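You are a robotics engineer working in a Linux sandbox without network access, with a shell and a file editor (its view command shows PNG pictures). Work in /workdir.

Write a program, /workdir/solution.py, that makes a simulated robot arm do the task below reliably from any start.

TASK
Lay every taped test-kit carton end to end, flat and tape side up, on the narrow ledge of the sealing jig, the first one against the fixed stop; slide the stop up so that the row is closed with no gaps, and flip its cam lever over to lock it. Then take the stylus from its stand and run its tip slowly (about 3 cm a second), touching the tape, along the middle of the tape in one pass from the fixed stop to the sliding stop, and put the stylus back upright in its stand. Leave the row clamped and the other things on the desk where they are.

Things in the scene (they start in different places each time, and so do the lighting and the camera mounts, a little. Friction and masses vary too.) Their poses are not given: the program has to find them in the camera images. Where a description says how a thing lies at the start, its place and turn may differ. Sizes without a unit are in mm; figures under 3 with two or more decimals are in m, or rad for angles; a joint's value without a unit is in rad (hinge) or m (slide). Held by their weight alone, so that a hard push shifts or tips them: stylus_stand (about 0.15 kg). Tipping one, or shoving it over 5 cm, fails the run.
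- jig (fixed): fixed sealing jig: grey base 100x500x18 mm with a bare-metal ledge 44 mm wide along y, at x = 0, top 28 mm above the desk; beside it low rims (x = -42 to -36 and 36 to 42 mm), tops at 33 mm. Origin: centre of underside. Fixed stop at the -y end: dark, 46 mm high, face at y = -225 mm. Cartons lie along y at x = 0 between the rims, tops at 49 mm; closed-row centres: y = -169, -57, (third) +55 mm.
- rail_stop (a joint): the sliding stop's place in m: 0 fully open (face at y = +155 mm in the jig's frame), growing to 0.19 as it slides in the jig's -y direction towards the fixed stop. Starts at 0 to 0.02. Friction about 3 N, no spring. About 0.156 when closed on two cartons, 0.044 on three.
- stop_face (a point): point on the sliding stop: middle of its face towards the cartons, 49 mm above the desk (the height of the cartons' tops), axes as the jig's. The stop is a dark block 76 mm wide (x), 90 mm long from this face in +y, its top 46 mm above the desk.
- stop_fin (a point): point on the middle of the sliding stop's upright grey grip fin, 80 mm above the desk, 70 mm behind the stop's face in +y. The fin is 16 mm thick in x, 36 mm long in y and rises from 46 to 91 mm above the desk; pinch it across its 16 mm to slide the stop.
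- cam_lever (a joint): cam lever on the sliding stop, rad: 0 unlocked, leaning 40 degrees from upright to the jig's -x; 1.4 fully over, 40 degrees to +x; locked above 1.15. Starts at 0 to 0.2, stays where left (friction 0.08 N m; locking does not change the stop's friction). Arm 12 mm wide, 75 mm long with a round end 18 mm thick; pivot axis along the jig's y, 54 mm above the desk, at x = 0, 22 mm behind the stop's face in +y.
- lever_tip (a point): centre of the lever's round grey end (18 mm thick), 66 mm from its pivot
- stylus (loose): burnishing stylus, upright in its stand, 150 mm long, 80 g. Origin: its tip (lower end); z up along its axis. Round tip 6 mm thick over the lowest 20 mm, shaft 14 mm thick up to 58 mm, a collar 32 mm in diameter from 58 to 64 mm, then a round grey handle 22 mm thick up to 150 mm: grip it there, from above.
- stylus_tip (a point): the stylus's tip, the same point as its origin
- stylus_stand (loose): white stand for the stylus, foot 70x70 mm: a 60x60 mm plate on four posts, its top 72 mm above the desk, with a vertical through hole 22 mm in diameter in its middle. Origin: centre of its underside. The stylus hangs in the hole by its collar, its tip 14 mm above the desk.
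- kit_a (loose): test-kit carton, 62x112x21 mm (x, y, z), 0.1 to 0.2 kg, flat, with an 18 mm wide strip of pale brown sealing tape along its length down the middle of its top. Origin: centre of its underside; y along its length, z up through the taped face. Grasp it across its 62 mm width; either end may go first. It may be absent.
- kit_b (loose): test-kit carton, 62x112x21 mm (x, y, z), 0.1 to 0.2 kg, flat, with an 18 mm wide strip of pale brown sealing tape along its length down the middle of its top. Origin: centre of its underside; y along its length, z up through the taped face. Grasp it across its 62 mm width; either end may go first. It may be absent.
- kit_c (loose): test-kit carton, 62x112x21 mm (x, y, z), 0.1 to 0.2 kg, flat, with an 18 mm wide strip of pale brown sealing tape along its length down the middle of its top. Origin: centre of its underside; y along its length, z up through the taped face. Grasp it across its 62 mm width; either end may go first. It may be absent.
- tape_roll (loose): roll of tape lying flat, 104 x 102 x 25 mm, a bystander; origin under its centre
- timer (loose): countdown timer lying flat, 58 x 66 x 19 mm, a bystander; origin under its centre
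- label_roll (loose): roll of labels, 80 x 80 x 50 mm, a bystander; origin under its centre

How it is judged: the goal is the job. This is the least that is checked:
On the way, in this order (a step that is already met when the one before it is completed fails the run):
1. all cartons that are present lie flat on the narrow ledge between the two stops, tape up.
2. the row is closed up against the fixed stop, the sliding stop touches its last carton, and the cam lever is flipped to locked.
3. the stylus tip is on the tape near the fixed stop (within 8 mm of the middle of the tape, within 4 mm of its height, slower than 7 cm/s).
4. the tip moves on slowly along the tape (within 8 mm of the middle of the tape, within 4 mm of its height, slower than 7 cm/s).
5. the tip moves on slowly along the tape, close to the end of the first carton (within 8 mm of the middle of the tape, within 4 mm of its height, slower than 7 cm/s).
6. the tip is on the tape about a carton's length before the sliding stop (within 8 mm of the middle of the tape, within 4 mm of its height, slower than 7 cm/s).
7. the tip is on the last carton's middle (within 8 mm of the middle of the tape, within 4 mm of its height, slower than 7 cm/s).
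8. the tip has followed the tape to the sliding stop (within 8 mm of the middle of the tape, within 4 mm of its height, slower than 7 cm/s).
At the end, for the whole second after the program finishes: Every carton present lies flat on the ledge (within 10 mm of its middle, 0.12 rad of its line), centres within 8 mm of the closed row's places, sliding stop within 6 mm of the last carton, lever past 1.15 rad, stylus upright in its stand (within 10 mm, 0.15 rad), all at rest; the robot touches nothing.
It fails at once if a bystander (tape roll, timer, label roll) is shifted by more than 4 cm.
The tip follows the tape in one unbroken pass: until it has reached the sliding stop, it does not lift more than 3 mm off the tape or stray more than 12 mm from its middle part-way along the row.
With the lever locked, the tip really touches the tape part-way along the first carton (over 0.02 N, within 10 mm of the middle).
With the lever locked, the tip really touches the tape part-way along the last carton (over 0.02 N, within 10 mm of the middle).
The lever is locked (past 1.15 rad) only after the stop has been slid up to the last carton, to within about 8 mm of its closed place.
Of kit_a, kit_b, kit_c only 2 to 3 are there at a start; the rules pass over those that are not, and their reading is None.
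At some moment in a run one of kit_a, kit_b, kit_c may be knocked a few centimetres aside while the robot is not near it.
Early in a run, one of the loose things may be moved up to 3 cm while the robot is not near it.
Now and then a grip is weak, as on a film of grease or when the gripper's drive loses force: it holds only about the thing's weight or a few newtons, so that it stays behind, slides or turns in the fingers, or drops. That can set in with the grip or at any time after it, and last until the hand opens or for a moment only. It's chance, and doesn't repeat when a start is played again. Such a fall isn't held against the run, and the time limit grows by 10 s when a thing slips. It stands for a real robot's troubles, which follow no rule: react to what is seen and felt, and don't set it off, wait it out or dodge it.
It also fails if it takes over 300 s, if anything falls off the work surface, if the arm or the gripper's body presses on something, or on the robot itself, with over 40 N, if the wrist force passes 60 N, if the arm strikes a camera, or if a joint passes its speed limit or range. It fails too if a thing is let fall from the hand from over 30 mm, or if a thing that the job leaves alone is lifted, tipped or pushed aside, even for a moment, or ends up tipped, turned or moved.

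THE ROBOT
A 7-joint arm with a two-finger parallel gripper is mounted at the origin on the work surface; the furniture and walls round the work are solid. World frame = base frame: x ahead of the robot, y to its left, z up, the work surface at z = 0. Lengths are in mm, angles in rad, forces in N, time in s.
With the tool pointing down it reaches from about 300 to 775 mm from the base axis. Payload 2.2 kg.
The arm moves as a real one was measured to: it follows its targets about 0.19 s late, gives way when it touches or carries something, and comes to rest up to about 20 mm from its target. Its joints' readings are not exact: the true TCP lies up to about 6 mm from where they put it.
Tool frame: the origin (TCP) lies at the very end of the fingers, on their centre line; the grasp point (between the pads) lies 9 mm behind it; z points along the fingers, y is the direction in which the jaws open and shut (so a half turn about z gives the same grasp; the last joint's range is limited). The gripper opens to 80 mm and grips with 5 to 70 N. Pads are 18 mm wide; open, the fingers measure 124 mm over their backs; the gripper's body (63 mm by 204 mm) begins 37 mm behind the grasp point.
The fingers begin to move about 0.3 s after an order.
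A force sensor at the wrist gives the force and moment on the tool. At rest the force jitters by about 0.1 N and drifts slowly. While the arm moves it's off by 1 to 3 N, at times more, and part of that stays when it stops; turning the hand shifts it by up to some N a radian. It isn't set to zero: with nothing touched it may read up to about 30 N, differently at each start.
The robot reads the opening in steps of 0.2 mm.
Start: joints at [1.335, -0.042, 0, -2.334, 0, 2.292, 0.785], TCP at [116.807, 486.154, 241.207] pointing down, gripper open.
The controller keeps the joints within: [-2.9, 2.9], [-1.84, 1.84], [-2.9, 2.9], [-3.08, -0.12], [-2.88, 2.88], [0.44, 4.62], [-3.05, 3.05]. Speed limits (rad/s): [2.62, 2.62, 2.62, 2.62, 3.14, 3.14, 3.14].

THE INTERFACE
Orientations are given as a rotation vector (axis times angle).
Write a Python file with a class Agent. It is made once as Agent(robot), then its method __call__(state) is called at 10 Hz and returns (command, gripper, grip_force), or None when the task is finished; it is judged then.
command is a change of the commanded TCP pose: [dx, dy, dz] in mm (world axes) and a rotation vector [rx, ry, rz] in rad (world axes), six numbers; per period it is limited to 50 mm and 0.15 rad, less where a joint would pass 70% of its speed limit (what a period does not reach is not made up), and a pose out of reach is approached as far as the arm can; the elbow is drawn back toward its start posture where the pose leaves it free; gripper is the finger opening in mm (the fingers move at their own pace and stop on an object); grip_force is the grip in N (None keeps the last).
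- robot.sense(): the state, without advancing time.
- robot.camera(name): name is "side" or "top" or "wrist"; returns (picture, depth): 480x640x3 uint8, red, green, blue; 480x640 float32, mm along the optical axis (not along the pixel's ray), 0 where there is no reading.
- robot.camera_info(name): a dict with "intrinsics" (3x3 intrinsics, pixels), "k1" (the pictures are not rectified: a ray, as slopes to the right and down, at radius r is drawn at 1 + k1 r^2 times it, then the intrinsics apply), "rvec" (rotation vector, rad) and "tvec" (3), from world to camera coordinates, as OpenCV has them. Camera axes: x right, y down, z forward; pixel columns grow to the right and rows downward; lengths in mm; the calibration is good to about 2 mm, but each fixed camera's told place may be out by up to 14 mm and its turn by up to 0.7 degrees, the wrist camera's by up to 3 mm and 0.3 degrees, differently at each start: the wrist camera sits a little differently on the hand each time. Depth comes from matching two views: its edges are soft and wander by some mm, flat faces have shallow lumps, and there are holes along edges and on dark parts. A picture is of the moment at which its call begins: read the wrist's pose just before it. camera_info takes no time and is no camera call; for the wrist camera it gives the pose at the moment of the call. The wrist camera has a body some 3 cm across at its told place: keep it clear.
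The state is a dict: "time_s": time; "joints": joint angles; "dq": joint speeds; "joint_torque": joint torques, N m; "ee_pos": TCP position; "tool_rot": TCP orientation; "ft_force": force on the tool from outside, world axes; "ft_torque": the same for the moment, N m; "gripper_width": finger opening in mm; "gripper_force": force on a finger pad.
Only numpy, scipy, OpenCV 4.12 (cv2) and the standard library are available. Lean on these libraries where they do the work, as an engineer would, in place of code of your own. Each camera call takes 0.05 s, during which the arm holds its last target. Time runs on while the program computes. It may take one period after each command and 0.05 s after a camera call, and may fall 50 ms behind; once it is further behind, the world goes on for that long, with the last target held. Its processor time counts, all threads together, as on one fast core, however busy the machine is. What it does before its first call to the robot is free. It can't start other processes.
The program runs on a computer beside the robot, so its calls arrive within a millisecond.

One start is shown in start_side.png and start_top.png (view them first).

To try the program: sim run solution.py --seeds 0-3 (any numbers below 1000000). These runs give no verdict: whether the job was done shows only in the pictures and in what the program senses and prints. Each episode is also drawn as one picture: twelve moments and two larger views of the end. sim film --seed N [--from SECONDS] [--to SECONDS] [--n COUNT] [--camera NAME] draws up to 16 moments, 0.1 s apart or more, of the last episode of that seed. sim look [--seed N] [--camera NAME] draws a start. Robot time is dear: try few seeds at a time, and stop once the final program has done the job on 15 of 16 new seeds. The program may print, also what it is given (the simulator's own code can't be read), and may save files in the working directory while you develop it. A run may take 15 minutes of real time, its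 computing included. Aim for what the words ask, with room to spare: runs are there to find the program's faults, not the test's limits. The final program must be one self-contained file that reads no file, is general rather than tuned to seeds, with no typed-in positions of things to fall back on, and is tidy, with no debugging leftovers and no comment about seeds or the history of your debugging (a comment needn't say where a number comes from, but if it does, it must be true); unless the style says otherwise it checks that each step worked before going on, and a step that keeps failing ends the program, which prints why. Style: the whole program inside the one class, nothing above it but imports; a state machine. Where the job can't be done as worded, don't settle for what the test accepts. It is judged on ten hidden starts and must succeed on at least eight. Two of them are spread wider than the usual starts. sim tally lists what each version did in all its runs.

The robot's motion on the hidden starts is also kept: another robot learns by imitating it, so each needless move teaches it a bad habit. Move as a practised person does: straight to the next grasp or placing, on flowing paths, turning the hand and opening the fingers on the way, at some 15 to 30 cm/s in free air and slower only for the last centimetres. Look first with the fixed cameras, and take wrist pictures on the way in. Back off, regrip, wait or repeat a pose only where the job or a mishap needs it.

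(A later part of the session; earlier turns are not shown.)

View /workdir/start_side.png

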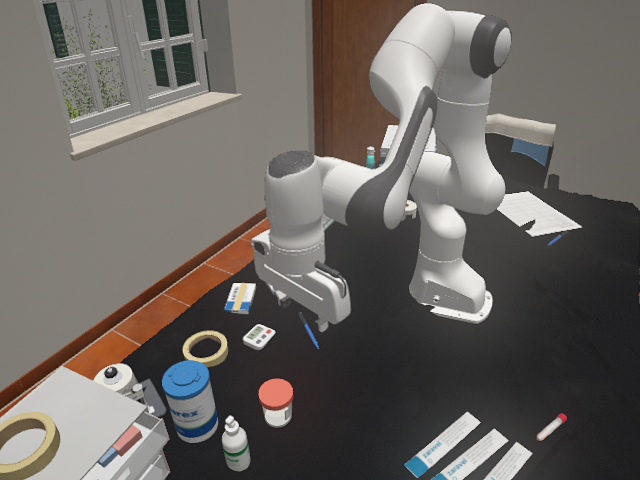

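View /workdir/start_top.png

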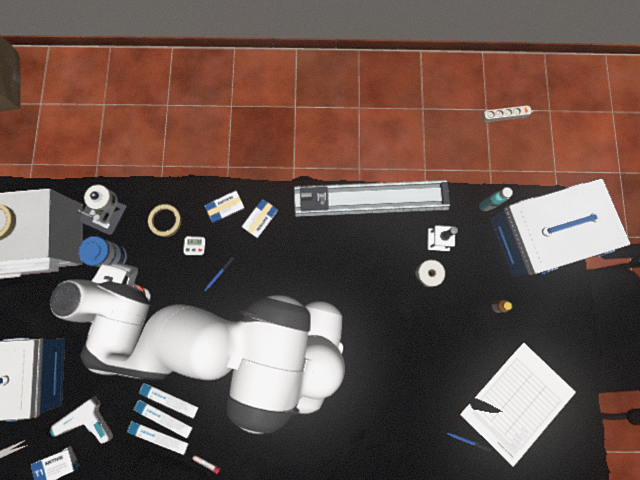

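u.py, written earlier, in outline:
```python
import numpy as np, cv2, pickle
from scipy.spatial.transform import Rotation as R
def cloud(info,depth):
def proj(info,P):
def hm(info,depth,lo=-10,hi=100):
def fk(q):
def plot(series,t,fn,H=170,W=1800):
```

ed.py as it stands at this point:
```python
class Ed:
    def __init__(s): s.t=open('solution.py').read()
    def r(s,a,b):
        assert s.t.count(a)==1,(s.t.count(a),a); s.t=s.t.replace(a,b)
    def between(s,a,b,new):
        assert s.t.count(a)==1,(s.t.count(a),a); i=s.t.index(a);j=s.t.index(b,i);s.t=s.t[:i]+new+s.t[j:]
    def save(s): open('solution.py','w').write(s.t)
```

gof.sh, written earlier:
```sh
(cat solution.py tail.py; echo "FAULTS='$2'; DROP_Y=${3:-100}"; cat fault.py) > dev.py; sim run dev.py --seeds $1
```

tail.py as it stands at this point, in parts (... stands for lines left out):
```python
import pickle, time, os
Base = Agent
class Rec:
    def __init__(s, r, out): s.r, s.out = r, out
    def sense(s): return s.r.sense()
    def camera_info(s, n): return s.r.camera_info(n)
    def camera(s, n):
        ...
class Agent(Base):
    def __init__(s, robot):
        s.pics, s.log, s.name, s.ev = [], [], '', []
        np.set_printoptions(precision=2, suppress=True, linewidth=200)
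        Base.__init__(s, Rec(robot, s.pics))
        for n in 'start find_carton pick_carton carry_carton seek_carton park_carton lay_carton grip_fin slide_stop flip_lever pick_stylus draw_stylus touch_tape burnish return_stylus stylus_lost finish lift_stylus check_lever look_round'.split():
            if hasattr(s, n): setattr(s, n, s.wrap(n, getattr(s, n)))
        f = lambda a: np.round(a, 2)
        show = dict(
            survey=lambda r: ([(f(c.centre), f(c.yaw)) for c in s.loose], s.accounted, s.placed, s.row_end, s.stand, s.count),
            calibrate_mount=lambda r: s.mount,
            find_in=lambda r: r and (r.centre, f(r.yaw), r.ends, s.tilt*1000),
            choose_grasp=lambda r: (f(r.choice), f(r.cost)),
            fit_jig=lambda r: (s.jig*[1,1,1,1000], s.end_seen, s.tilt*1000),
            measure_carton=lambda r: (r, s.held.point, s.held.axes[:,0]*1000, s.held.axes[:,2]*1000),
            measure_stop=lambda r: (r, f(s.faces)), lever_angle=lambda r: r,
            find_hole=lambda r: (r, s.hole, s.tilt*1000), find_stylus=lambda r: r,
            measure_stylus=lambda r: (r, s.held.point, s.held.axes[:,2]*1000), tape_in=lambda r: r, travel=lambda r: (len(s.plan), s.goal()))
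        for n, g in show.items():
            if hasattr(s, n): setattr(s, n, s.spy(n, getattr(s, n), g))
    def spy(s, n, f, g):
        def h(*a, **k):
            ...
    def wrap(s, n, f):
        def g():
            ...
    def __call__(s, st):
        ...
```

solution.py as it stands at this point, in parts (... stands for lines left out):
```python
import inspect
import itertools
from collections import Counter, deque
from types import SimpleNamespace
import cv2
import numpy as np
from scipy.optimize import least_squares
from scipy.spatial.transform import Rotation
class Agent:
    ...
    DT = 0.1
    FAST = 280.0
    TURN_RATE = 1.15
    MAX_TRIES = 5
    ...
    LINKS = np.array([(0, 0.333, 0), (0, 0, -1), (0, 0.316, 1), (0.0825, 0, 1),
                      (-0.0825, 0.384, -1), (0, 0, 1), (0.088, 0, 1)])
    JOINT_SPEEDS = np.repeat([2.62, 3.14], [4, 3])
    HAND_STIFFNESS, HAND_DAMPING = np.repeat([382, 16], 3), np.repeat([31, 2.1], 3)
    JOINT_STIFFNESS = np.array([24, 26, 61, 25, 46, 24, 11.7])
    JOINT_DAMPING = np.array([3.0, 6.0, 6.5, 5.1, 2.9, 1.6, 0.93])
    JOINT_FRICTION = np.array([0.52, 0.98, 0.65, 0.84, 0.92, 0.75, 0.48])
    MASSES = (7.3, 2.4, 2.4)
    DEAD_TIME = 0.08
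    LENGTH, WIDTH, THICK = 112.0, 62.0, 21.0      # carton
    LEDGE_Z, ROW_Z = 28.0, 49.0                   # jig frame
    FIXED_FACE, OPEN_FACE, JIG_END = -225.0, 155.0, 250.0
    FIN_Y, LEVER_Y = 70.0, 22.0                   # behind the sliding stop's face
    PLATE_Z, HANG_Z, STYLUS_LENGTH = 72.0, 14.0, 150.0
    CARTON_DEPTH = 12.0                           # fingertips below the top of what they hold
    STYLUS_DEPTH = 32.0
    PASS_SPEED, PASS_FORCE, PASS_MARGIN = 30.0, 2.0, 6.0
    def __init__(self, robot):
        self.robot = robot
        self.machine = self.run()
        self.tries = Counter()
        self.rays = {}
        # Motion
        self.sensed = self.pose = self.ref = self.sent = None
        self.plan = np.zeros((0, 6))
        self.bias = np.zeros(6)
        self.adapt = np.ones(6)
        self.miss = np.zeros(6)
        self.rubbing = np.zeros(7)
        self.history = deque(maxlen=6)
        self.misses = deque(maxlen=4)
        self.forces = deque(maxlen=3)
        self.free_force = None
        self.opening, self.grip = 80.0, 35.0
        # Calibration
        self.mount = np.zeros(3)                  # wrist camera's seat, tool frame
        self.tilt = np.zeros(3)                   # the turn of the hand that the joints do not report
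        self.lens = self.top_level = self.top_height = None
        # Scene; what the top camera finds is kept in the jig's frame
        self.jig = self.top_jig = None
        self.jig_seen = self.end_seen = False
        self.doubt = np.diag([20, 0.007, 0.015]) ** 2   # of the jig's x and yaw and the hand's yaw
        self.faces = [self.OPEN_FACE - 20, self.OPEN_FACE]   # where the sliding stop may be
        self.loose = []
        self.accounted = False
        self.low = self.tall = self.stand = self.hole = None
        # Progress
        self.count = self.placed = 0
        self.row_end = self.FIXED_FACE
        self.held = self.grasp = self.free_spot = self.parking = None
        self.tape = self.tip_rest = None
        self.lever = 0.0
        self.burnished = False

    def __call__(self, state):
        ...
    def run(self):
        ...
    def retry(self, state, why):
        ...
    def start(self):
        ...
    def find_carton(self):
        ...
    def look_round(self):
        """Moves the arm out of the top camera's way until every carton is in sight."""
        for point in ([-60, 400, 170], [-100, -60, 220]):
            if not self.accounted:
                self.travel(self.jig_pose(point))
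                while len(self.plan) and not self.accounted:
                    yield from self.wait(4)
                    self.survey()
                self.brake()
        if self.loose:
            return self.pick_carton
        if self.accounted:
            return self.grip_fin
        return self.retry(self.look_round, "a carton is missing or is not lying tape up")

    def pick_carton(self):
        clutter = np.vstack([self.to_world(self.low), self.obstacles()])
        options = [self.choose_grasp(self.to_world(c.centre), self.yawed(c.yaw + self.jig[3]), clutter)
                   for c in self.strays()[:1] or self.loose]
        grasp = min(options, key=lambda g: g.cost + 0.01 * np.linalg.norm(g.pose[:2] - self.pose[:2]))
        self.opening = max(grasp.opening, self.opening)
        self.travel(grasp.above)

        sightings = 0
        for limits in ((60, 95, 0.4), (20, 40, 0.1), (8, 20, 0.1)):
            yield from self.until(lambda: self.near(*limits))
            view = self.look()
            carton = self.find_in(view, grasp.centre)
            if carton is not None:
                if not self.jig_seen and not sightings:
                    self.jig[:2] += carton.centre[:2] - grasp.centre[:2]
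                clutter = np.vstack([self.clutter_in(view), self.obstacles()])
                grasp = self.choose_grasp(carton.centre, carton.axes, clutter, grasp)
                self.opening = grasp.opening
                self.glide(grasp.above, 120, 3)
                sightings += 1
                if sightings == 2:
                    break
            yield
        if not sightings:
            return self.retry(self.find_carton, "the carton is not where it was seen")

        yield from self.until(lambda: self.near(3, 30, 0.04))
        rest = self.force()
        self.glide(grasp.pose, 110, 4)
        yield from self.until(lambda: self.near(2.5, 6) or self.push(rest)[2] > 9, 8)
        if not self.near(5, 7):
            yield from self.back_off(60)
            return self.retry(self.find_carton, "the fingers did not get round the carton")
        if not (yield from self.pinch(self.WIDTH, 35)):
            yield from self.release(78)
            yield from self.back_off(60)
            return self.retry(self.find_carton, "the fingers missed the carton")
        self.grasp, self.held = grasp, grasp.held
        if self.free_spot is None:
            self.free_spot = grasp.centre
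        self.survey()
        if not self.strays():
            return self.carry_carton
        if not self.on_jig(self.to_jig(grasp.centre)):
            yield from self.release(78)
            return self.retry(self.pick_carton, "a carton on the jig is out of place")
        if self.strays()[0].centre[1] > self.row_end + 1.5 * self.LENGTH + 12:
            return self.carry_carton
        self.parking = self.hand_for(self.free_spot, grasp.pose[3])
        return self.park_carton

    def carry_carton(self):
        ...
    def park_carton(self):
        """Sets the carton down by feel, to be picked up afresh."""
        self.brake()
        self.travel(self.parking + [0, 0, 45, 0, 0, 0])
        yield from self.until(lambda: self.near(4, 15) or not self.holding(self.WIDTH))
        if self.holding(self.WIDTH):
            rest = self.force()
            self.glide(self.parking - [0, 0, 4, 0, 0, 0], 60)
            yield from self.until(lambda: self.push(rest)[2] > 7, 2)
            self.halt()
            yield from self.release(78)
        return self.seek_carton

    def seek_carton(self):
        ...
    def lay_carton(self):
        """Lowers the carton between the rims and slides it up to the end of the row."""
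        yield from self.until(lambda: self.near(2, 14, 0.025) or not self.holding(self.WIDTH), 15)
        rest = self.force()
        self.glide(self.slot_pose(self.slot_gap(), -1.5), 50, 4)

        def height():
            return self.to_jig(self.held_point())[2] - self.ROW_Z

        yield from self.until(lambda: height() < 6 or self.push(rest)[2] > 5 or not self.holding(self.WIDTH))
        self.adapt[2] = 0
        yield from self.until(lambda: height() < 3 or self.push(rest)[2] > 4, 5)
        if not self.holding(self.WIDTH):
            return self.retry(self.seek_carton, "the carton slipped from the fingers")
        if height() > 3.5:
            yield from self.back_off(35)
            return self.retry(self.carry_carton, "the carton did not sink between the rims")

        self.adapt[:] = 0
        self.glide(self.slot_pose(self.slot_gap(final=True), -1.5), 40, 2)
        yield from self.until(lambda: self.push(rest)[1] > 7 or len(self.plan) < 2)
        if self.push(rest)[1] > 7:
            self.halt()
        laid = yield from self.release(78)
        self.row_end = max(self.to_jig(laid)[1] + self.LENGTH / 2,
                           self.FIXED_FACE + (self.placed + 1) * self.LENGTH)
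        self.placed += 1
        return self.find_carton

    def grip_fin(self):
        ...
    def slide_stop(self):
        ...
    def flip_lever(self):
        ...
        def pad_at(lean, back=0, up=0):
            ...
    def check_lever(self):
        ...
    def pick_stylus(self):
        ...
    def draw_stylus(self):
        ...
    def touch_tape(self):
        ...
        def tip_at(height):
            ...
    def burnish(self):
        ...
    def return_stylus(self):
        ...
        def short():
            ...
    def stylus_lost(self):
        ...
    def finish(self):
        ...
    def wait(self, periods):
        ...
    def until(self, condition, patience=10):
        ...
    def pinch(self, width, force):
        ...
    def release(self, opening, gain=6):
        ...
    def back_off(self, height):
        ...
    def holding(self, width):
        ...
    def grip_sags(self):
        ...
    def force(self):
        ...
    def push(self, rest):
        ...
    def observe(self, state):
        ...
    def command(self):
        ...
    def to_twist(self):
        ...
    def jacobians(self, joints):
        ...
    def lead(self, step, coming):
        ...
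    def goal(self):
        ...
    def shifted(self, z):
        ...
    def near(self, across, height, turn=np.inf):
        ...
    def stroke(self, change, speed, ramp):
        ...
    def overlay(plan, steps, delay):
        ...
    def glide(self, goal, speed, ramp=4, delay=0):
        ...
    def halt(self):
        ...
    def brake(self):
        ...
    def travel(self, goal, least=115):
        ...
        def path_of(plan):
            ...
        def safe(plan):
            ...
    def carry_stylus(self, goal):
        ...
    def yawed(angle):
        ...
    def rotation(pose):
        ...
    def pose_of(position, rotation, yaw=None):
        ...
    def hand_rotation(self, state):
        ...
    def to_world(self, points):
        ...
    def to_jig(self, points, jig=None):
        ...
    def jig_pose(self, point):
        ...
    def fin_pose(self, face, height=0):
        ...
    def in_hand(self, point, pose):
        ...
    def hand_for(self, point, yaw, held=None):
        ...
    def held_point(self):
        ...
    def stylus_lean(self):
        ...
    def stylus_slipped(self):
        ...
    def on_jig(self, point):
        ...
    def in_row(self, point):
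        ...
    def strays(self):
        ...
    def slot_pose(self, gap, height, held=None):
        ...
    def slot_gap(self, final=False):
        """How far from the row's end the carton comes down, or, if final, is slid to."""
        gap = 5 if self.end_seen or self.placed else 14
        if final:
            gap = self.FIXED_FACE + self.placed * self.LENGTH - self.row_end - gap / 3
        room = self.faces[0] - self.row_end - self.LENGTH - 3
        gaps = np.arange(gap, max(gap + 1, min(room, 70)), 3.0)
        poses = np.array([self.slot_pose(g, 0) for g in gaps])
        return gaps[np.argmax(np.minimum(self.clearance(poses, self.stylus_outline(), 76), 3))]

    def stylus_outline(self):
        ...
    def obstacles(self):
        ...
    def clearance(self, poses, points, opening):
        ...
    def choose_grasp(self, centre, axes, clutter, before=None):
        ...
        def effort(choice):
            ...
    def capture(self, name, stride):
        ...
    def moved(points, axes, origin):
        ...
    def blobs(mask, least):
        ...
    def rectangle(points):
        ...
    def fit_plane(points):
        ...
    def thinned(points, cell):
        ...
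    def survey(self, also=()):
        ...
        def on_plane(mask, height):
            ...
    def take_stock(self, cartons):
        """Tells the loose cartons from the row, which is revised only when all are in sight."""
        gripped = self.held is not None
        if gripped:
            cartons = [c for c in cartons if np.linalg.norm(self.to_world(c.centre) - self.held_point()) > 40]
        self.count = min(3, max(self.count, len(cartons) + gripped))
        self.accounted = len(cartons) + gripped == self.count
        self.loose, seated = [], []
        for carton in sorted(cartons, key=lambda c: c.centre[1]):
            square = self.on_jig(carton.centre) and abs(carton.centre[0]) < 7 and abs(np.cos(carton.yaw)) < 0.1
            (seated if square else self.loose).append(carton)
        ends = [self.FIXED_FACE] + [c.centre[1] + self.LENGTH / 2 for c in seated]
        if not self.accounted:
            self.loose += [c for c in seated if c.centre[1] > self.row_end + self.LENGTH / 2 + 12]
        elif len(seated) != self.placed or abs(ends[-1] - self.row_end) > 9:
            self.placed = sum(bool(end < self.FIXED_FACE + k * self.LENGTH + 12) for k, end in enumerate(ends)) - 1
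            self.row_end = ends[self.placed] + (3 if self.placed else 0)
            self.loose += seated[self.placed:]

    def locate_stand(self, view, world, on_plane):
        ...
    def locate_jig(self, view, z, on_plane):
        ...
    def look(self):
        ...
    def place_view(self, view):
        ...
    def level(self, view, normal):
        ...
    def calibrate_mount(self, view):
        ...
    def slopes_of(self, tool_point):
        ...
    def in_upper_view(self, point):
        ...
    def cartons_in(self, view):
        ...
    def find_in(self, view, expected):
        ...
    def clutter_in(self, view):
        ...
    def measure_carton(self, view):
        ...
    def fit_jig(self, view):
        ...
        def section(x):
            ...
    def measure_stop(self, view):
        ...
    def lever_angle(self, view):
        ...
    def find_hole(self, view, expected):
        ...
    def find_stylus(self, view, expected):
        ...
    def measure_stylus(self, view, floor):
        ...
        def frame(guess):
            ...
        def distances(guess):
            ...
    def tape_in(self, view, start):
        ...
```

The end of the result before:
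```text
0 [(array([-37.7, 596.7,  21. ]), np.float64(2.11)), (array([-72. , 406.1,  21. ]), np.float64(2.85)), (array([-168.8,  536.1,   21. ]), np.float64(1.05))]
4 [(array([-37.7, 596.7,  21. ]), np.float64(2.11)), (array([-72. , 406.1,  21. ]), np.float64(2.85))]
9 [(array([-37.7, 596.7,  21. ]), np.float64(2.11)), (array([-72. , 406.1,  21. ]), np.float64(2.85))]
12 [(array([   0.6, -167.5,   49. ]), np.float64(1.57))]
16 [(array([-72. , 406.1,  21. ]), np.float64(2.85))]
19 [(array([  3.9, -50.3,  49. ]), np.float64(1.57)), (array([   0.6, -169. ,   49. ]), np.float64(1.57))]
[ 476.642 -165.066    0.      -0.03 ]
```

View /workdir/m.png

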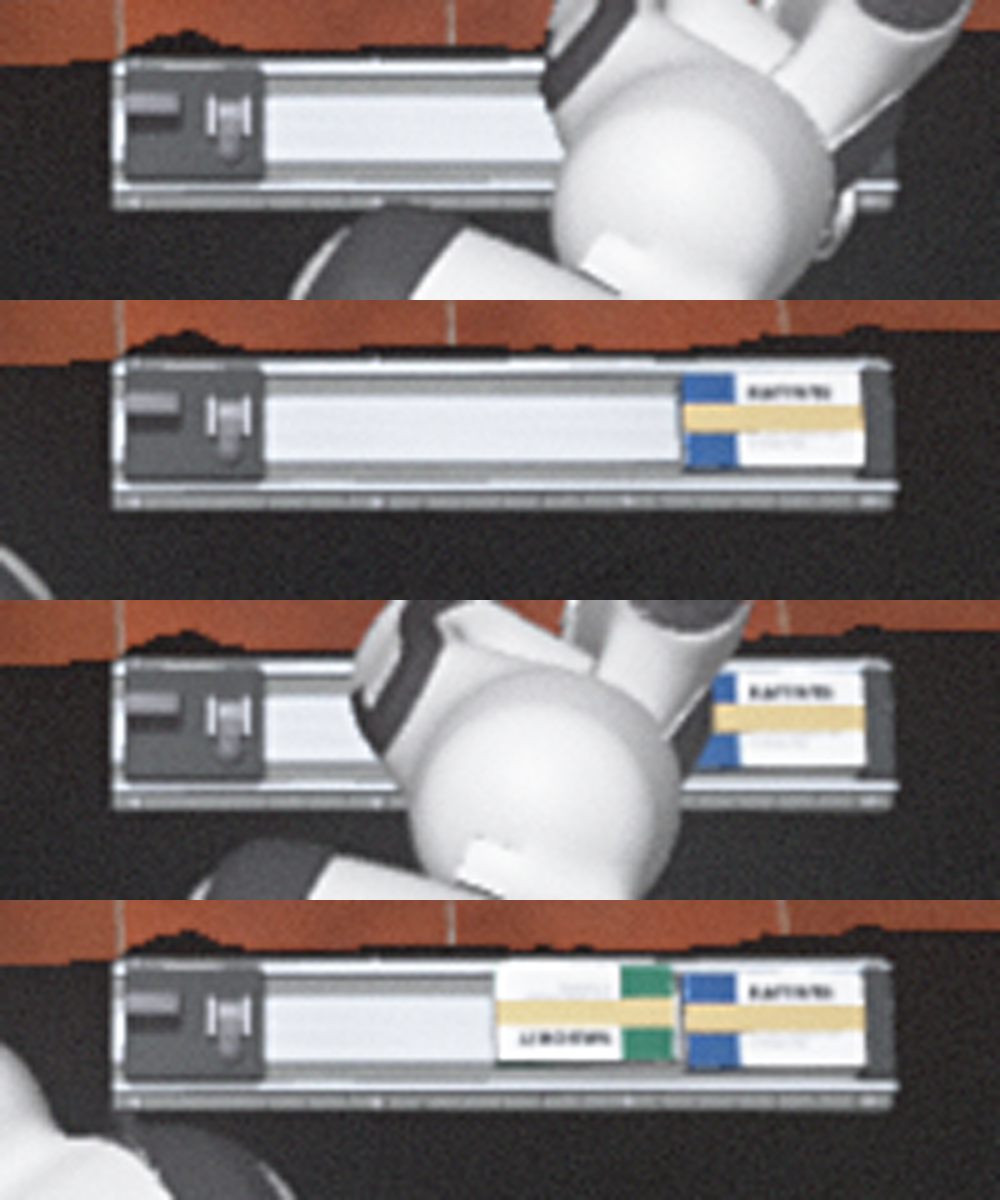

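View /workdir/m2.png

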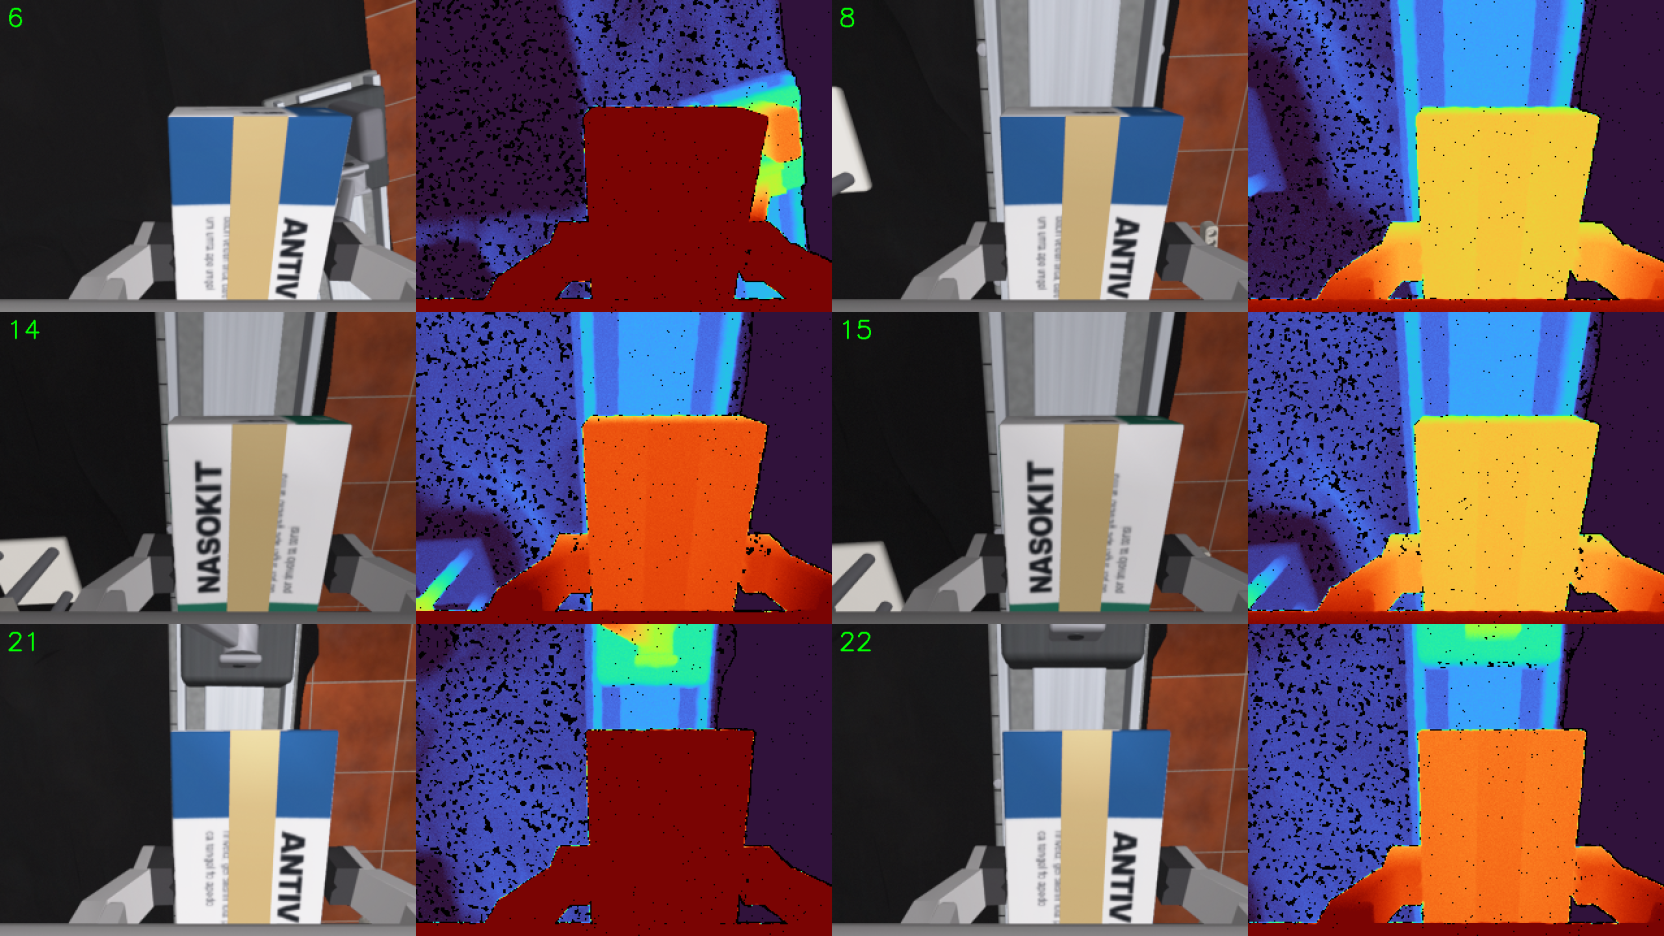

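```bash
cd /workdir && cat > a21.py <<'E'
from u import *
import sys,glob
from solution import Agent
for f in sorted(glob.glob('d/run_*.pkl')):
  try: log,pics=load(f[6:-4])
  except Exception as e: print(f,e);continue
  class Rb:
    k=0
    def sense(s): return pics[s.k][1]
    def camera_info(s,n): return pics[s.k][2]
    def camera(s,n): return pics[s.k][3],pics[s.k][4]
  r=Rb();a=Agent(r);out=[]
  a.take_stock=lambda cs: out.append([(float(c.centre[0].round(1)),float(((c.centre[1]+169+56)%112-56).round(1))) for c in sorted(cs,key=lambda c:c.centre[1]) if a.on_jig(c.centre)])
  for k,p in enumerate(pics):
    if p[0]=='top': r.k=k;a.survey()
  print(f,[o for o in out if o])
E
python3 a21.py; cat gof.sh; cat fault*.py
```

```text
d/run_68273.pkl [[(0.6, -1.9)], [(0.7, -1.7), (0.5, -1.7)], [(0.8, -1.7), (0.3, -1.7)]]
d/run_69166.pkl [[(0.4, 3.5)], [(0.2, 3.6), (1.1, 3.6)], [(0.2, 3.6), (1.1, 3.6)], [(0.2, 3.6), (1.1, 3.6)]]
d/run_71793.pkl [[(0.5, 2.0)], [(0.4, 2.0), (1.0, 2.0)]]
d/run_71815.pkl [[(0.5, 3.9)], [(0.6, 3.0), (0.1, 3.0)], [(0.6, 3.0), (0.1, 3.0)], [(0.9, 3.0), (0.4, 3.0), (-0.2, 7.0)], [(0.6, 3.0), (0.0, 3.0), (-0.3, 6.8)]]
d/run_71820.pkl [[(0.8, 3.4)], [(0.8, 2.4), (1.2, 2.4)], [(0.7, 2.4), (1.5, 2.4)], [(0.8, 2.4), (1.5, 2.4)]]
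d/run_72649.pkl [[(-0.7, -1.4)]]
d/run_74996.pkl [[(0.5, 1.1)], [(0.9, 2.1), (0.5, 2.1)]]
d/run_75394.pkl [[(-19.5, 11.4)], [(-0.5, 2.7)], [(-0.4, 2.3), (0.5, 2.3)], [(0.0, 0.3), (0.4, 0.3), (0.8, 0.3)]]
d/run_77038.pkl [[(0.6, 1.5)], [(0.6, 0.0), (3.9, 6.7)]]
(cat solution.py tail.py; echo "FAULTS='$2'; DROP_Y=${3:-100}"; cat fault.py) > dev.py; sim run dev.py --seeds $1

Logged = Agent
class Agent(Logged):
    def __init__(s, robot):
        Logged.__init__(s, robot); s.since = {}; s.done = set()
        real = s.lay_carton
        def lay():
            if 'askew' not in FAULTS or 'askew' in s.done: return (yield from real())
            s.done.add('askew'); p = s.slot_pose(5, 8) + [-22, 6, 0, .12, 0, 0]
            s.glide(p + [0, 0, 14, 0, 0, 0], 60); s.glide(p, 40, 3, 6); yield from s.until(lambda: False, 3)
            yield from s.release(78); s.placed += 1; s.row_end += 112
            return s.find_carton
        s.lay_carton = lay
    def __call__(s, st):
        r = Logged.__call__(s, st)
        if r is None: return r
        c, w, g = r; t = st['time_s']; age = t - s.since.setdefault(s.name, t)
        if s.name == 'seek_carton': s.done.add('drop')
        if 'pass' in FAULTS and s.name == 'burnish' and 1.5 < age < 20: g = 5
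        if 'pass' in FAULTS and s.name == 'return_stylus' and age < 8: g = 5
        if 'fin' in FAULTS and s.name == 'slide_stop' and age < 3 and w == 0: g = 5; w = 17 if age > .2 else 0
        if 'drop' in FAULTS and s.name == 'carry_carton' and 'drop' not in s.done and s.to_jig(s.pose[:3])[1] < DROP_Y:
            w = 70
        if 'stay' in FAULTS and s.name == 'draw_stylus' and age < .7 and w == 0: g = 5
        return c, w, g
```

```bash
cd /workdir && cp solution.py v19.py && python3 - <<'E'
from ed import *
e=Ed()
e.r('''        ends = [self.FIXED_FACE] + [c.centre[1] + self.LENGTH / 2 for c in seated]
        if not self.accounted:
            self.loose += [c for c in seated if c.centre[1] > self.row_end + self.LENGTH / 2 + 12]
        elif len(seated) != self.placed or abs(ends[-1] - self.row_end) > 9:
            self.placed = sum(bool(end < self.FIXED_FACE + k * self.LENGTH + 12) for k, end in enumerate(ends)) - 1
            self.row_end = ends[self.placed] + (3 if self.placed else 0)
            self.loose += seated[self.placed:]
''','''
        # Gaps are pushed shut later, so a row may have them if it leaves room for the next carton.
        complete = (len(seated) if self.accounted else self.placed) == self.count
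        limit = self.faces[0] + (10 if complete else -self.LENGTH - 10)
        if not self.accounted:
            limit = min(limit, self.row_end + self.LENGTH - 12)
        ends = [end for end in (c.centre[1] + self.LENGTH / 2 + 1 for c in seated) if end < limit]
        if self.accounted and len(ends) != self.placed:
            self.placed, self.row_end = len(ends), self.FIXED_FACE + len(ends) * self.LENGTH
        self.row_end = max([self.row_end] + ends)
        self.loose += seated[len(ends):]
''')
e.r('''"""Tells the loose cartons from the row, which is revised only when all are in sight."""''','''"""Tells the loose cartons from the row, which is recounted only when all are in sight."""''')
e.r('''                self.brake()
        if self.loose:
            return self.pick_carton
''','''                self.brake()
        if self.held is not None:
            return self.choose_place
        if self.loose:
            return self.pick_carton
''')
e.r('''            self.free_spot = grasp.centre
        self.survey()
        if not self.strays():
            return self.carry_carton
        if not self.on_jig(self.to_jig(grasp.centre)):
            yield from self.release(78)
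            return self.retry(self.pick_carton, "a carton on the jig is out of place")
        if self.strays()[0].centre[1] > self.row_end + 1.5 * self.LENGTH + 12:
            return self.carry_carton
        self.parking = self.hand_for(self.free_spot, grasp.pose[3])
        return self.park_carton
''','''            self.free_spot = grasp.centre, grasp.pose[3]
        self.survey()
        if self.strays() and not self.on_jig(self.to_jig(grasp.centre)):
            yield from self.release(78)
            return self.retry(self.look_round, "a carton on the jig is out of place")
        return self.choose_place

    def choose_place(self):
        """The held carton goes to the row, or to the desk if another lies in its place."""
        if all(c.centre[1] > self.row_end + 1.5 * self.LENGTH + 12 for c in self.strays()):
            return self.carry_carton
        from_jig = self.on_jig(self.to_jig(self.grasp.centre))
        self.parking = self.hand_for(*(self.free_spot if from_jig else (self.grasp.centre, self.grasp.pose[3])))
        return self.park_carton
''')
e.r('''        if height() > 3.5:
            yield from self.back_off(35)
            return self.retry(self.carry_carton, "the carton did not sink between the rims")
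''','''        if height() > 10:
            yield from self.back_off(20)
            self.gap += 3
            self.survey()
            return self.retry(self.look_round, "something lies in the carton's place")
        if height() > 3.5:
            yield from self.back_off(35)
            return self.retry(self.carry_carton, "the carton did not sink between the rims")
''')
e.r('''        self.row_end = self.FIXED_FACE
        self.held''','''        self.row_end = self.FIXED_FACE
        self.gap = 5.0                            # left behind a carton as it comes down
        self.held''')
e.r('''gap = 5 if self.end_seen or self.placed else 14''','''gap = self.gap + (0 if self.end_seen or self.placed else 9)''')
e.save()
E
cat >> fault.py <<'E'

Faulty = Agent
class Agent(Faulty):
    # 'late': the carton before the last is left SHIFT mm along the row and the program only finds out by touch
    def __init__(s, robot):
        Faulty.__init__(s, robot); s.blind = False
        real, stock = s.lay_carton, s.take_stock
        def lay():
            if 'late' not in FAULTS or 'late' in s.done or s.placed != s.count - 2:
                r = yield from real(); s.blind = False; return r
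            s.done.add('late')
            s.glide(s.slot_pose(DROP_Y, 22), 60); yield from s.until(lambda: False, 3)
            s.glide(s.slot_pose(DROP_Y, 0), 40); yield from s.until(lambda: False, 3)
            yield from s.release(78); s.placed += 1; s.row_end = -225 + 112*s.placed; s.blind = True
            return s.find_carton
        def take(cs):
            if s.blind and s.name != 'lay_carton':
                for c in cs:
                    if s.on_jig(c.centre) and c.centre[1] > s.row_end - 90: c.centre[1] = s.row_end - 57
            stock(cs)
        s.lay_carton, s.take_stock = lay, take
E
sed -i 's/check_lever look_round/check_lever look_round choose_place/' tail.py
sh gof.sh 102 late 28 | tee /tmp/o.txt; K=$(grep -o 'key [0-9]*' /tmp/o.txt | cut -d' ' -f2); grep "==\|survey" d/ev_$K.txt | cut -c1-220
```

```text
seed 102: ran (79.81 s, 0.06 s of it while the program computed)
  peaks (forces smoothed over 0.04 s; joint_speed as a share of its limit): {'wrist_N': 13.66, 'joint_speed': 0.36}
  printed:
    25.5 s: something lies in the carton's place; trying again.
    Done: 3 cartons clamped and burnished.
    key 77038
seed 102 drawn, picture: /workdir/pics/film_21_102.png
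1 run
0.00 == start pose [116.71 485.81 238.3    1.34] err [0. 0. 0.] row_end -225.0
   0.00 #0 survey 116ms ([(([-72.04, 406.14,  21.  ]), (2.85)), (([-168.84,  536.16,   21.  ]), (1.05)), (([-37.74, 596.69,  21.  ]), (2.11))], True, 0, -225.0, ([-172.67, -138.88]), 3)
0.00 == pick_carton pose [116.71 485.81 238.3    1.34] err [0. 0. 0.] row_end -225.0
   2.86 #4 survey 34ms ([(([-72.04, 406.14,  21.  ]), (2.85)), (([-37.74, 596.69,  21.  ]), (2.11))], True, 0, -225.0, ([-173.07, -138.45]), 3)
2.86 == choose_place pose [322.35 375.83   9.9    1.04] err [-0.54  0.73 -0.67] row_end -225.0
2.86 == carry_carton pose [322.35 375.83   9.9    1.04] err [-0.54  0.73 -0.67] row_end -225.0
6.41 == lay_carton pose [ 466.32 -337.08   61.42    1.53] err [ 0.88 -0.42  0.69] row_end -225.0
7.71 == find_carton pose [ 466.24 -342.01   38.25    1.53] err [1.04 1.32 1.02] row_end -113.0
   7.71 #9 survey 40ms ([(([-72.04, 406.14,  21.  ]), (2.85)), (([-37.84, 596.85,  21.  ]), (2.11))], False, 1, -113.0, ([-173.07, -138.45]), 3)
7.71 == pick_carton pose [ 466.24 -342.01   38.25    1.53] err [1.04 1.32 1.02] row_end -113.0
   12.76 #12 survey 38ms ([], False, 1, (-110.46731567382812), ([-172.2 , -138.64]), 3)
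12.76 == choose_place pose [458.3  431.4   10.27   2.07] err [ 0.11 -0.04 -0.48] row_end -110.5
12.76 == carry_carton pose [458.3  431.4   10.27   2.07] err [ 0.11 -0.04 -0.48] row_end -110.5
18.66 == find_carton pose [ 471.48 -200.09   38.63    1.53] err [ 0.66 -0.03  0.03] row_end -1.0
   18.66 #16 survey 36ms ([(([-72.04, 406.15,  21.  ]), (2.85))], False, 2, -1, ([-173.61, -136.39]), 3)
18.66 == pick_carton pose [ 471.48 -200.09   38.63    1.53] err [ 0.66 -0.03  0.03] row_end -1.0
   22.41 #19 survey 36ms ([], True, 2, -1, ([-173.18, -139.03]), 3)
22.41 == choose_place pose [416.42 240.52  10.31   2.81] err [ 0.06  0.17 -0.58] row_end -1.0
22.41 == carry_carton pose [416.42 240.52  10.31   2.81] err [ 0.06  0.17 -0.58] row_end -1.0
24.81 == lay_carton pose [ 474.41 -113.17   69.89    1.53] err [0.5  0.46 8.94] row_end -1.0
   25.51 #23 survey 34ms ([], False, 2, -1, ([-173.18, -138.73]), 3)
25.51 == look_round pose [ 476.3  -111.7    73.79    1.53] err [ 2.41  1.17 -5.04] row_end -1.0
   25.96 #24 survey 28ms ([], False, 2, -1, ([-173.02, -138.44]), 3)
   26.41 #25 survey 37ms ([], False, 2, -1, ([-171.11, -136.97]), 3)
   26.86 #26 survey 37ms ([(([  3.93, -18.87,  49.  ]), (1.57))], True, 1, (-110.46731567382812), ([-173.08, -138.69]), 3)
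26.86 == choose_place pose [449.57  47.45 171.39   1.53] err [  6.56 -63.31  -0.11] row_end -110.5
26.86 == park_carton pose [449.57  47.45 171.39   1.53] err [  6.56 -63.31  -0.11] row_end -110.5
30.01 == seek_carton pose [417.93 240.6   10.46   2.8 ] err [0.7  0.43 0.17] row_end -110.5
   30.91 #28 survey 36ms ([(([-69.57, 410.31,  20.57]), (2.84)), (([  3.93, -18.91,  49.  ]), (1.57))], True, 1, (-110.46731567382812), ([-173.09, -139.74]), 3)
30.91 == pick_carton pose [417.37 240.03  98.35   2.8 ] err [ 0.13 -0.13 -6.65] row_end -110.5
   34.51 #31 survey 39ms ([(([-71.  , 405.72,  21.  ]), (2.83))], True, 1, (-110.41229248046875), ([-174.67, -137.21]), 3)
34.51 == choose_place pose [ 476.62 -191.56   37.94    1.54] err [ 0.21  0.27 -0.7 ] row_end -110.4
34.51 == carry_carton pose [ 476.62 -191.56   37.94    1.54] err [ 0.21  0.27 -0.7 ] row_end -110.4
35.51 == lay_carton pose [ 467.45 -218.25   65.64    1.53] err [-2.65  1.07  5.42] row_end -110.4
37.21 == find_carton pose [ 471.03 -230.04   38.3     1.53] err [1.41 2.52 1.59] row_end -1.0
   37.21 #35 survey 30ms ([(([-71.3 , 406.46,  21.  ]), (2.85))], False, 2, -1.0, ([-174.67, -137.21]), 3)
37.21 == pick_carton pose [ 471.03 -230.04   38.3     1.53] err [1.41 2.52 1.59] row_end -1.0
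   41.06 #38 survey 44ms ([], True, 2, (0.2997753686408515), ([-172.24, -138.41]), 3)
41.06 == choose_place pose [417.16 240.11  10.25   2.8 ] err [ 0.05  0.25 -0.62] row_end 0.3
41.06 == carry_carton pose [417.16 240.11  10.25   2.8 ] err [ 0.05  0.25 -0.62] row_end 0.3
43.46 == lay_carton pose [ 474.78 -108.77   69.77    1.53] err [0.95 0.24 8.87] row_end 0.3
44.86 == find_carton pose [ 474.34 -119.35   38.85    1.54] err [0.94 1.62 1.45] row_end 111.0
   44.86 #42 survey 35ms ([], False, 3, 111.0, ([-172.24, -138.41]), 3)
44.86 == grip_fin pose [ 474.34 -119.35   38.85    1.54] err [0.94 1.62 1.45] row_end 111.0
   47.91 #45 survey 28ms ([], True, 3, (111.15934993161764), ([-172.97, -139.31]), 3)
47.91 == slide_stop pose [480.82  54.22  73.49   1.54] err [ 0.33  0.57 -1.23] row_end 111.2
49.26 == flip_lever pose [479.31  13.54  73.5    1.54] err [0. 0. 0.] row_end 111.2
53.71 == check_lever pose [549.25 -44.13 118.4    1.53] err [ 10.74  -1.97 -33.  ] row_end 111.2
53.71 == pick_stylus pose [549.25 -44.13 118.4    1.53] err [ 10.74  -1.97 -33.  ] row_end 111.2
57.76 == draw_stylus pose [ 295.07 -303.24  132.66    1.54] err [-0.07  0.25 -0.56] row_end 111.2
58.86 == touch_tape pose [ 295.31 -303.55  196.62    1.53] err [  0.16  -0.06 -14.6 ] row_end 111.2
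61.61 == burnish pose [ 462.77 -391.02  167.72    1.54] err [ 0.07 -0.26  1.18] row_end 111.2
73.36 == return_stylus pose [474.98 -64.12 167.22   1.53] err [0. 0. 0.] row_end 111.2
77.66 == finish pose [ 295.04 -303.74  132.56    1.53] err [ 0.2  -0.3  -0.57] row_end 111.2
```

```bash
cd /workdir && awk 'length>120' solution.py; sim run solution.py --seeds 104-107
```

```text
seed 104: ran (65.88 s, 0.07 s of it while the program computed)
  peaks (forces smoothed over 0.04 s; joint_speed as a share of its limit): {'wrist_N': 13.74, 'joint_speed': 0.45}
  printed:
    21.2 s: the carton slipped from the fingers; trying again.
    41.7 s: the stylus is slipping; trying again.
    Done: 3 cartons clamped and burnished.
seed 105: ran (47.75 s, 0.05 s of it while the program computed)
  peaks (forces smoothed over 0.04 s; joint_speed as a share of its limit): {'wrist_N': 8.45, 'joint_speed': 0.39}
  printed:
    Done: 2 cartons clamped and burnished.
seed 106: ran (47.68 s, 0.07 s of it while the program computed)
  peaks (forces smoothed over 0.04 s; joint_speed as a share of its limit): {'wrist_N': 13.23, 'joint_speed': 0.45}
  printed:
    Done: 2 cartons clamped and burnished.
seed 107: ran (60.37 s, 0.07 s of it while the program computed)
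  peaks (forces smoothed over 0.04 s; joint_speed as a share of its limit): {'wrist_N': 14.38, 'joint_speed': 0.54}
  printed:
    Done: 3 cartons clamped and burnished.
seed 104 drawn, picture: /workdir/pics/film_25_104.png
seed 105 drawn, picture: /workdir/pics/film_25_105.png
seed 106 drawn, picture: /workdir/pics/film_25_106.png
seed 107 drawn, picture: /workdir/pics/film_25_107.png
4 run
```

View /workdir/pics/film_25_104.png

```bash
cd /workdir && cat > ends.py <<'E'
import cv2,sys,glob,os,numpy as np
ims=[]
for s in sys.argv[1:]:
    f=max(glob.glob('pics/film_*_%s.png'%s),key=os.path.getmtime);a=cv2.imread(f)
    b=np.hstack([cv2.resize(a[675:,:600],(480,360)),cv2.resize(a[795:975,840:1080],(480,360),interpolation=cv2.INTER_CUBIC)])
    cv2.putText(b,s,(490,30),0,1,(0,255,0),2);ims.append(b)
if len(ims)%2:ims.append(ims[0]*0)
cv2.imwrite('m.png',np.vstack([np.hstack(ims[k:k+2]) for k in range(0,len(ims),2)]))
E
python3 ends.py 104 105 106 107
```

View /workdir/m.png

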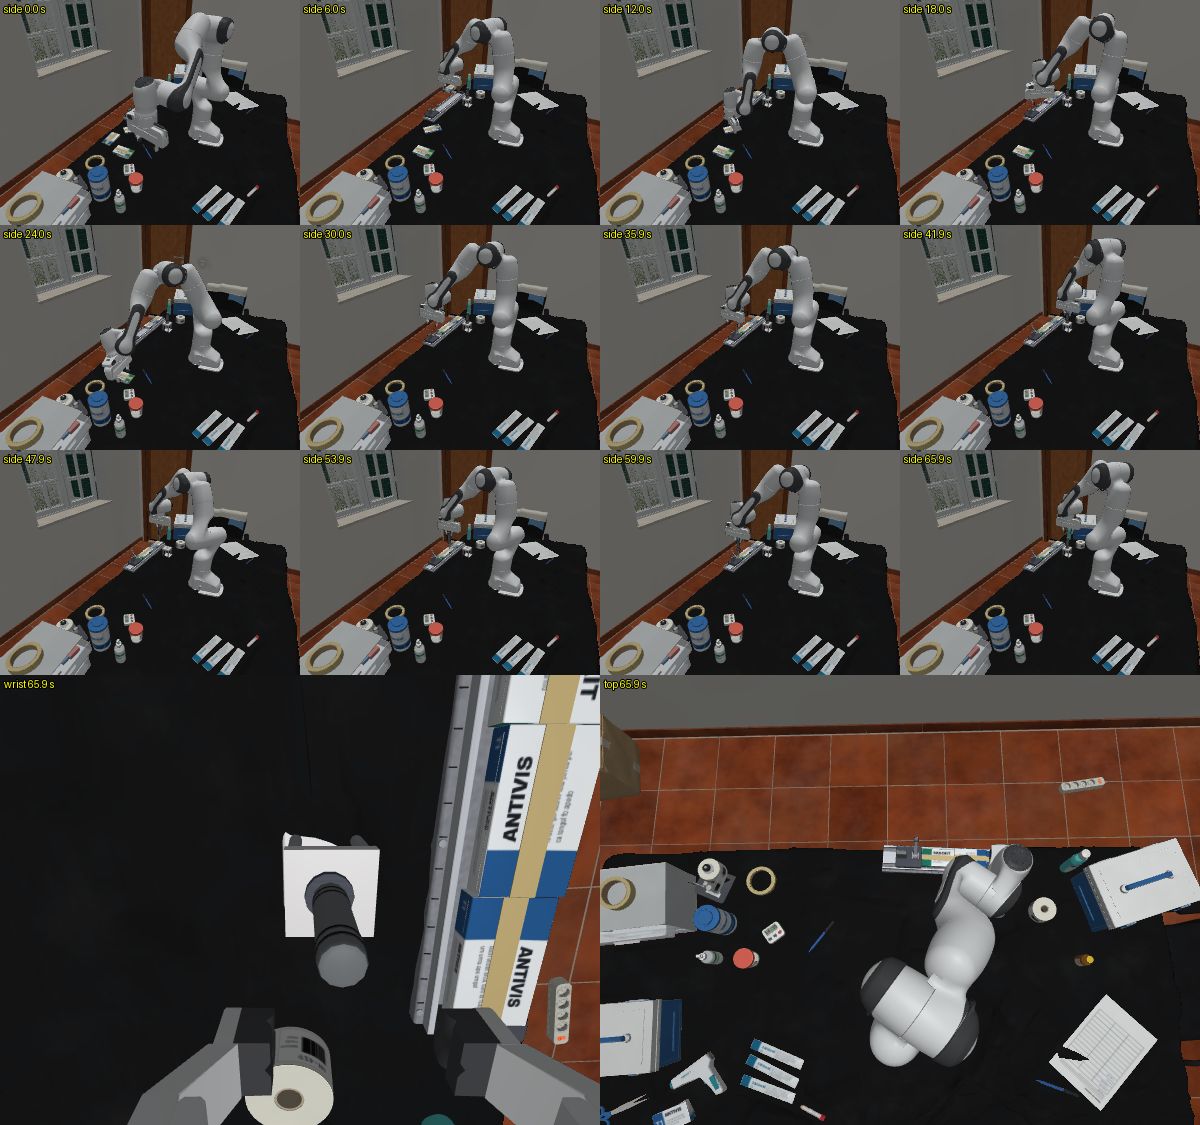

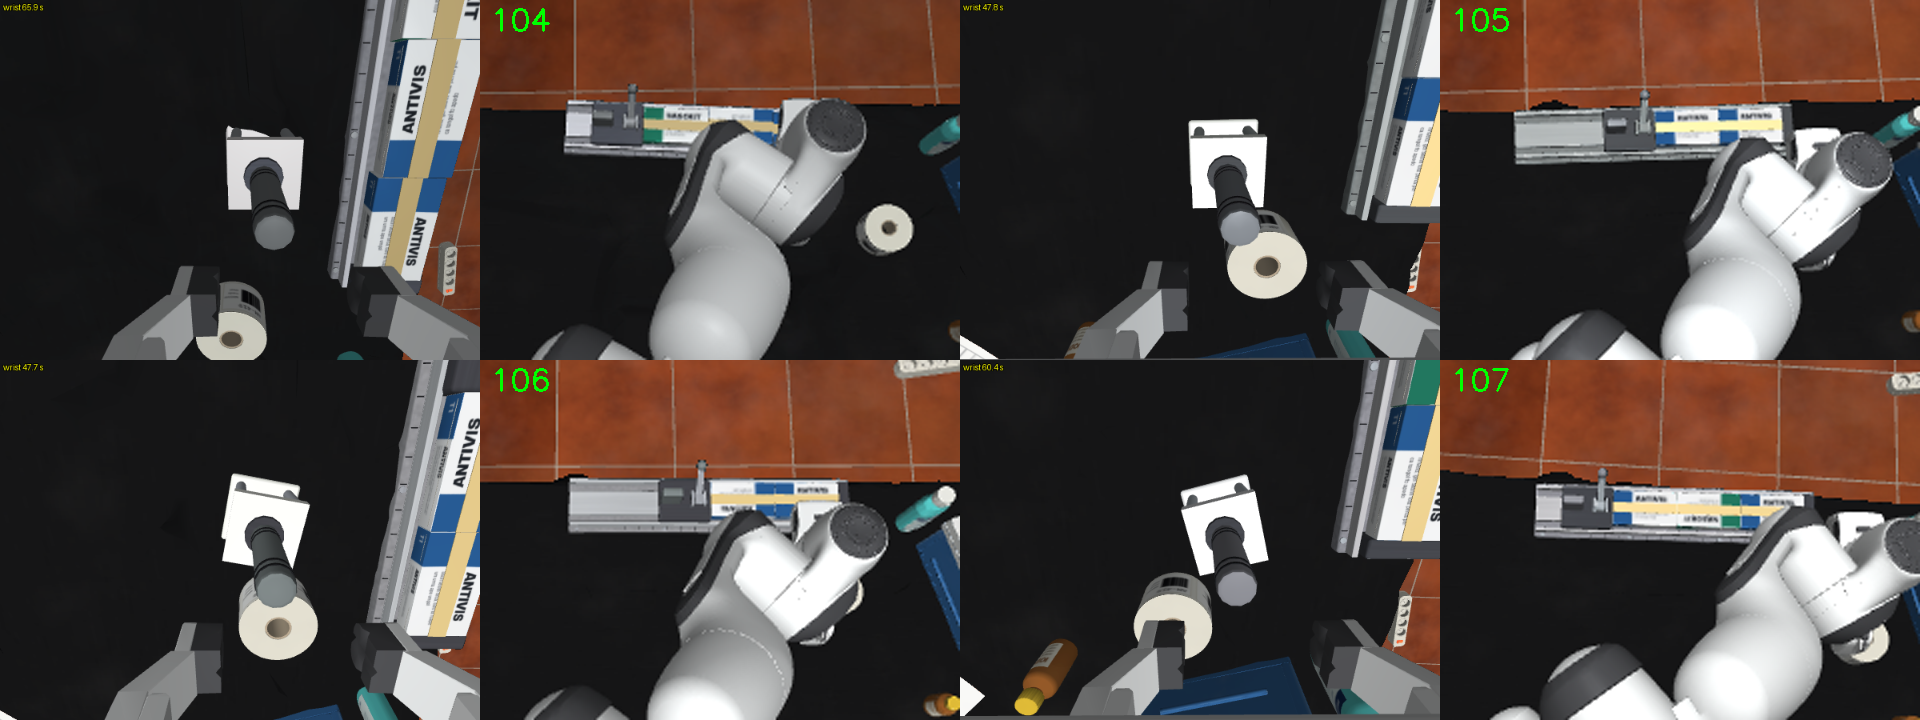

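```bash
cd /workdir && sim run solution.py --seeds 108-111 | grep -v drawn; python3 ends.py 108 109 110 111
```

View /workdir/m.png

```text
seed 108: ran (61.23 s, 0.07 s of it while the program computed)
  peaks (forces smoothed over 0.04 s; joint_speed as a share of its limit): {'wrist_N': 13.53, 'joint_speed': 0.53}
  printed:
    37.1 s: the stylus is slipping; trying again.
    Done: 3 cartons clamped and burnished.
seed 109: ran (47.87 s, 0.07 s of it while the program computed)
  peaks (forces smoothed over 0.04 s; joint_speed as a share of its limit): {'wrist_N': 13.76, 'joint_speed': 0.39}
  printed:
    Done: 2 cartons clamped and burnished.
seed 110: ran (37.92 s, 0.07 s of it while the program computed)
  peaks (forces smoothed over 0.04 s; joint_speed as a share of its limit): {'wrist_N': 15.98, 'joint_speed': 0.61}
  printed:
    23.6 s: the stop did not close the row; trying again.
    26.9 s: the stop did not close the row; trying again.
    30.1 s: the stop did not close the row; trying again.
    33.4 s: the stop did not close the row; trying again.
    Giving up: the stop did not close the row (5 times).
seed 111: ran (62.72 s, 0.07 s of it while the program computed)
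  peaks (forces smoothed over 0.04 s; joint_speed as a share of its limit): {'wrist_N': 15.09, 'joint_speed': 0.56}
  printed:
    38.0 s: the stylus is slipping; trying again.
    Done: 3 cartons clamped and burnished.
4 run
```

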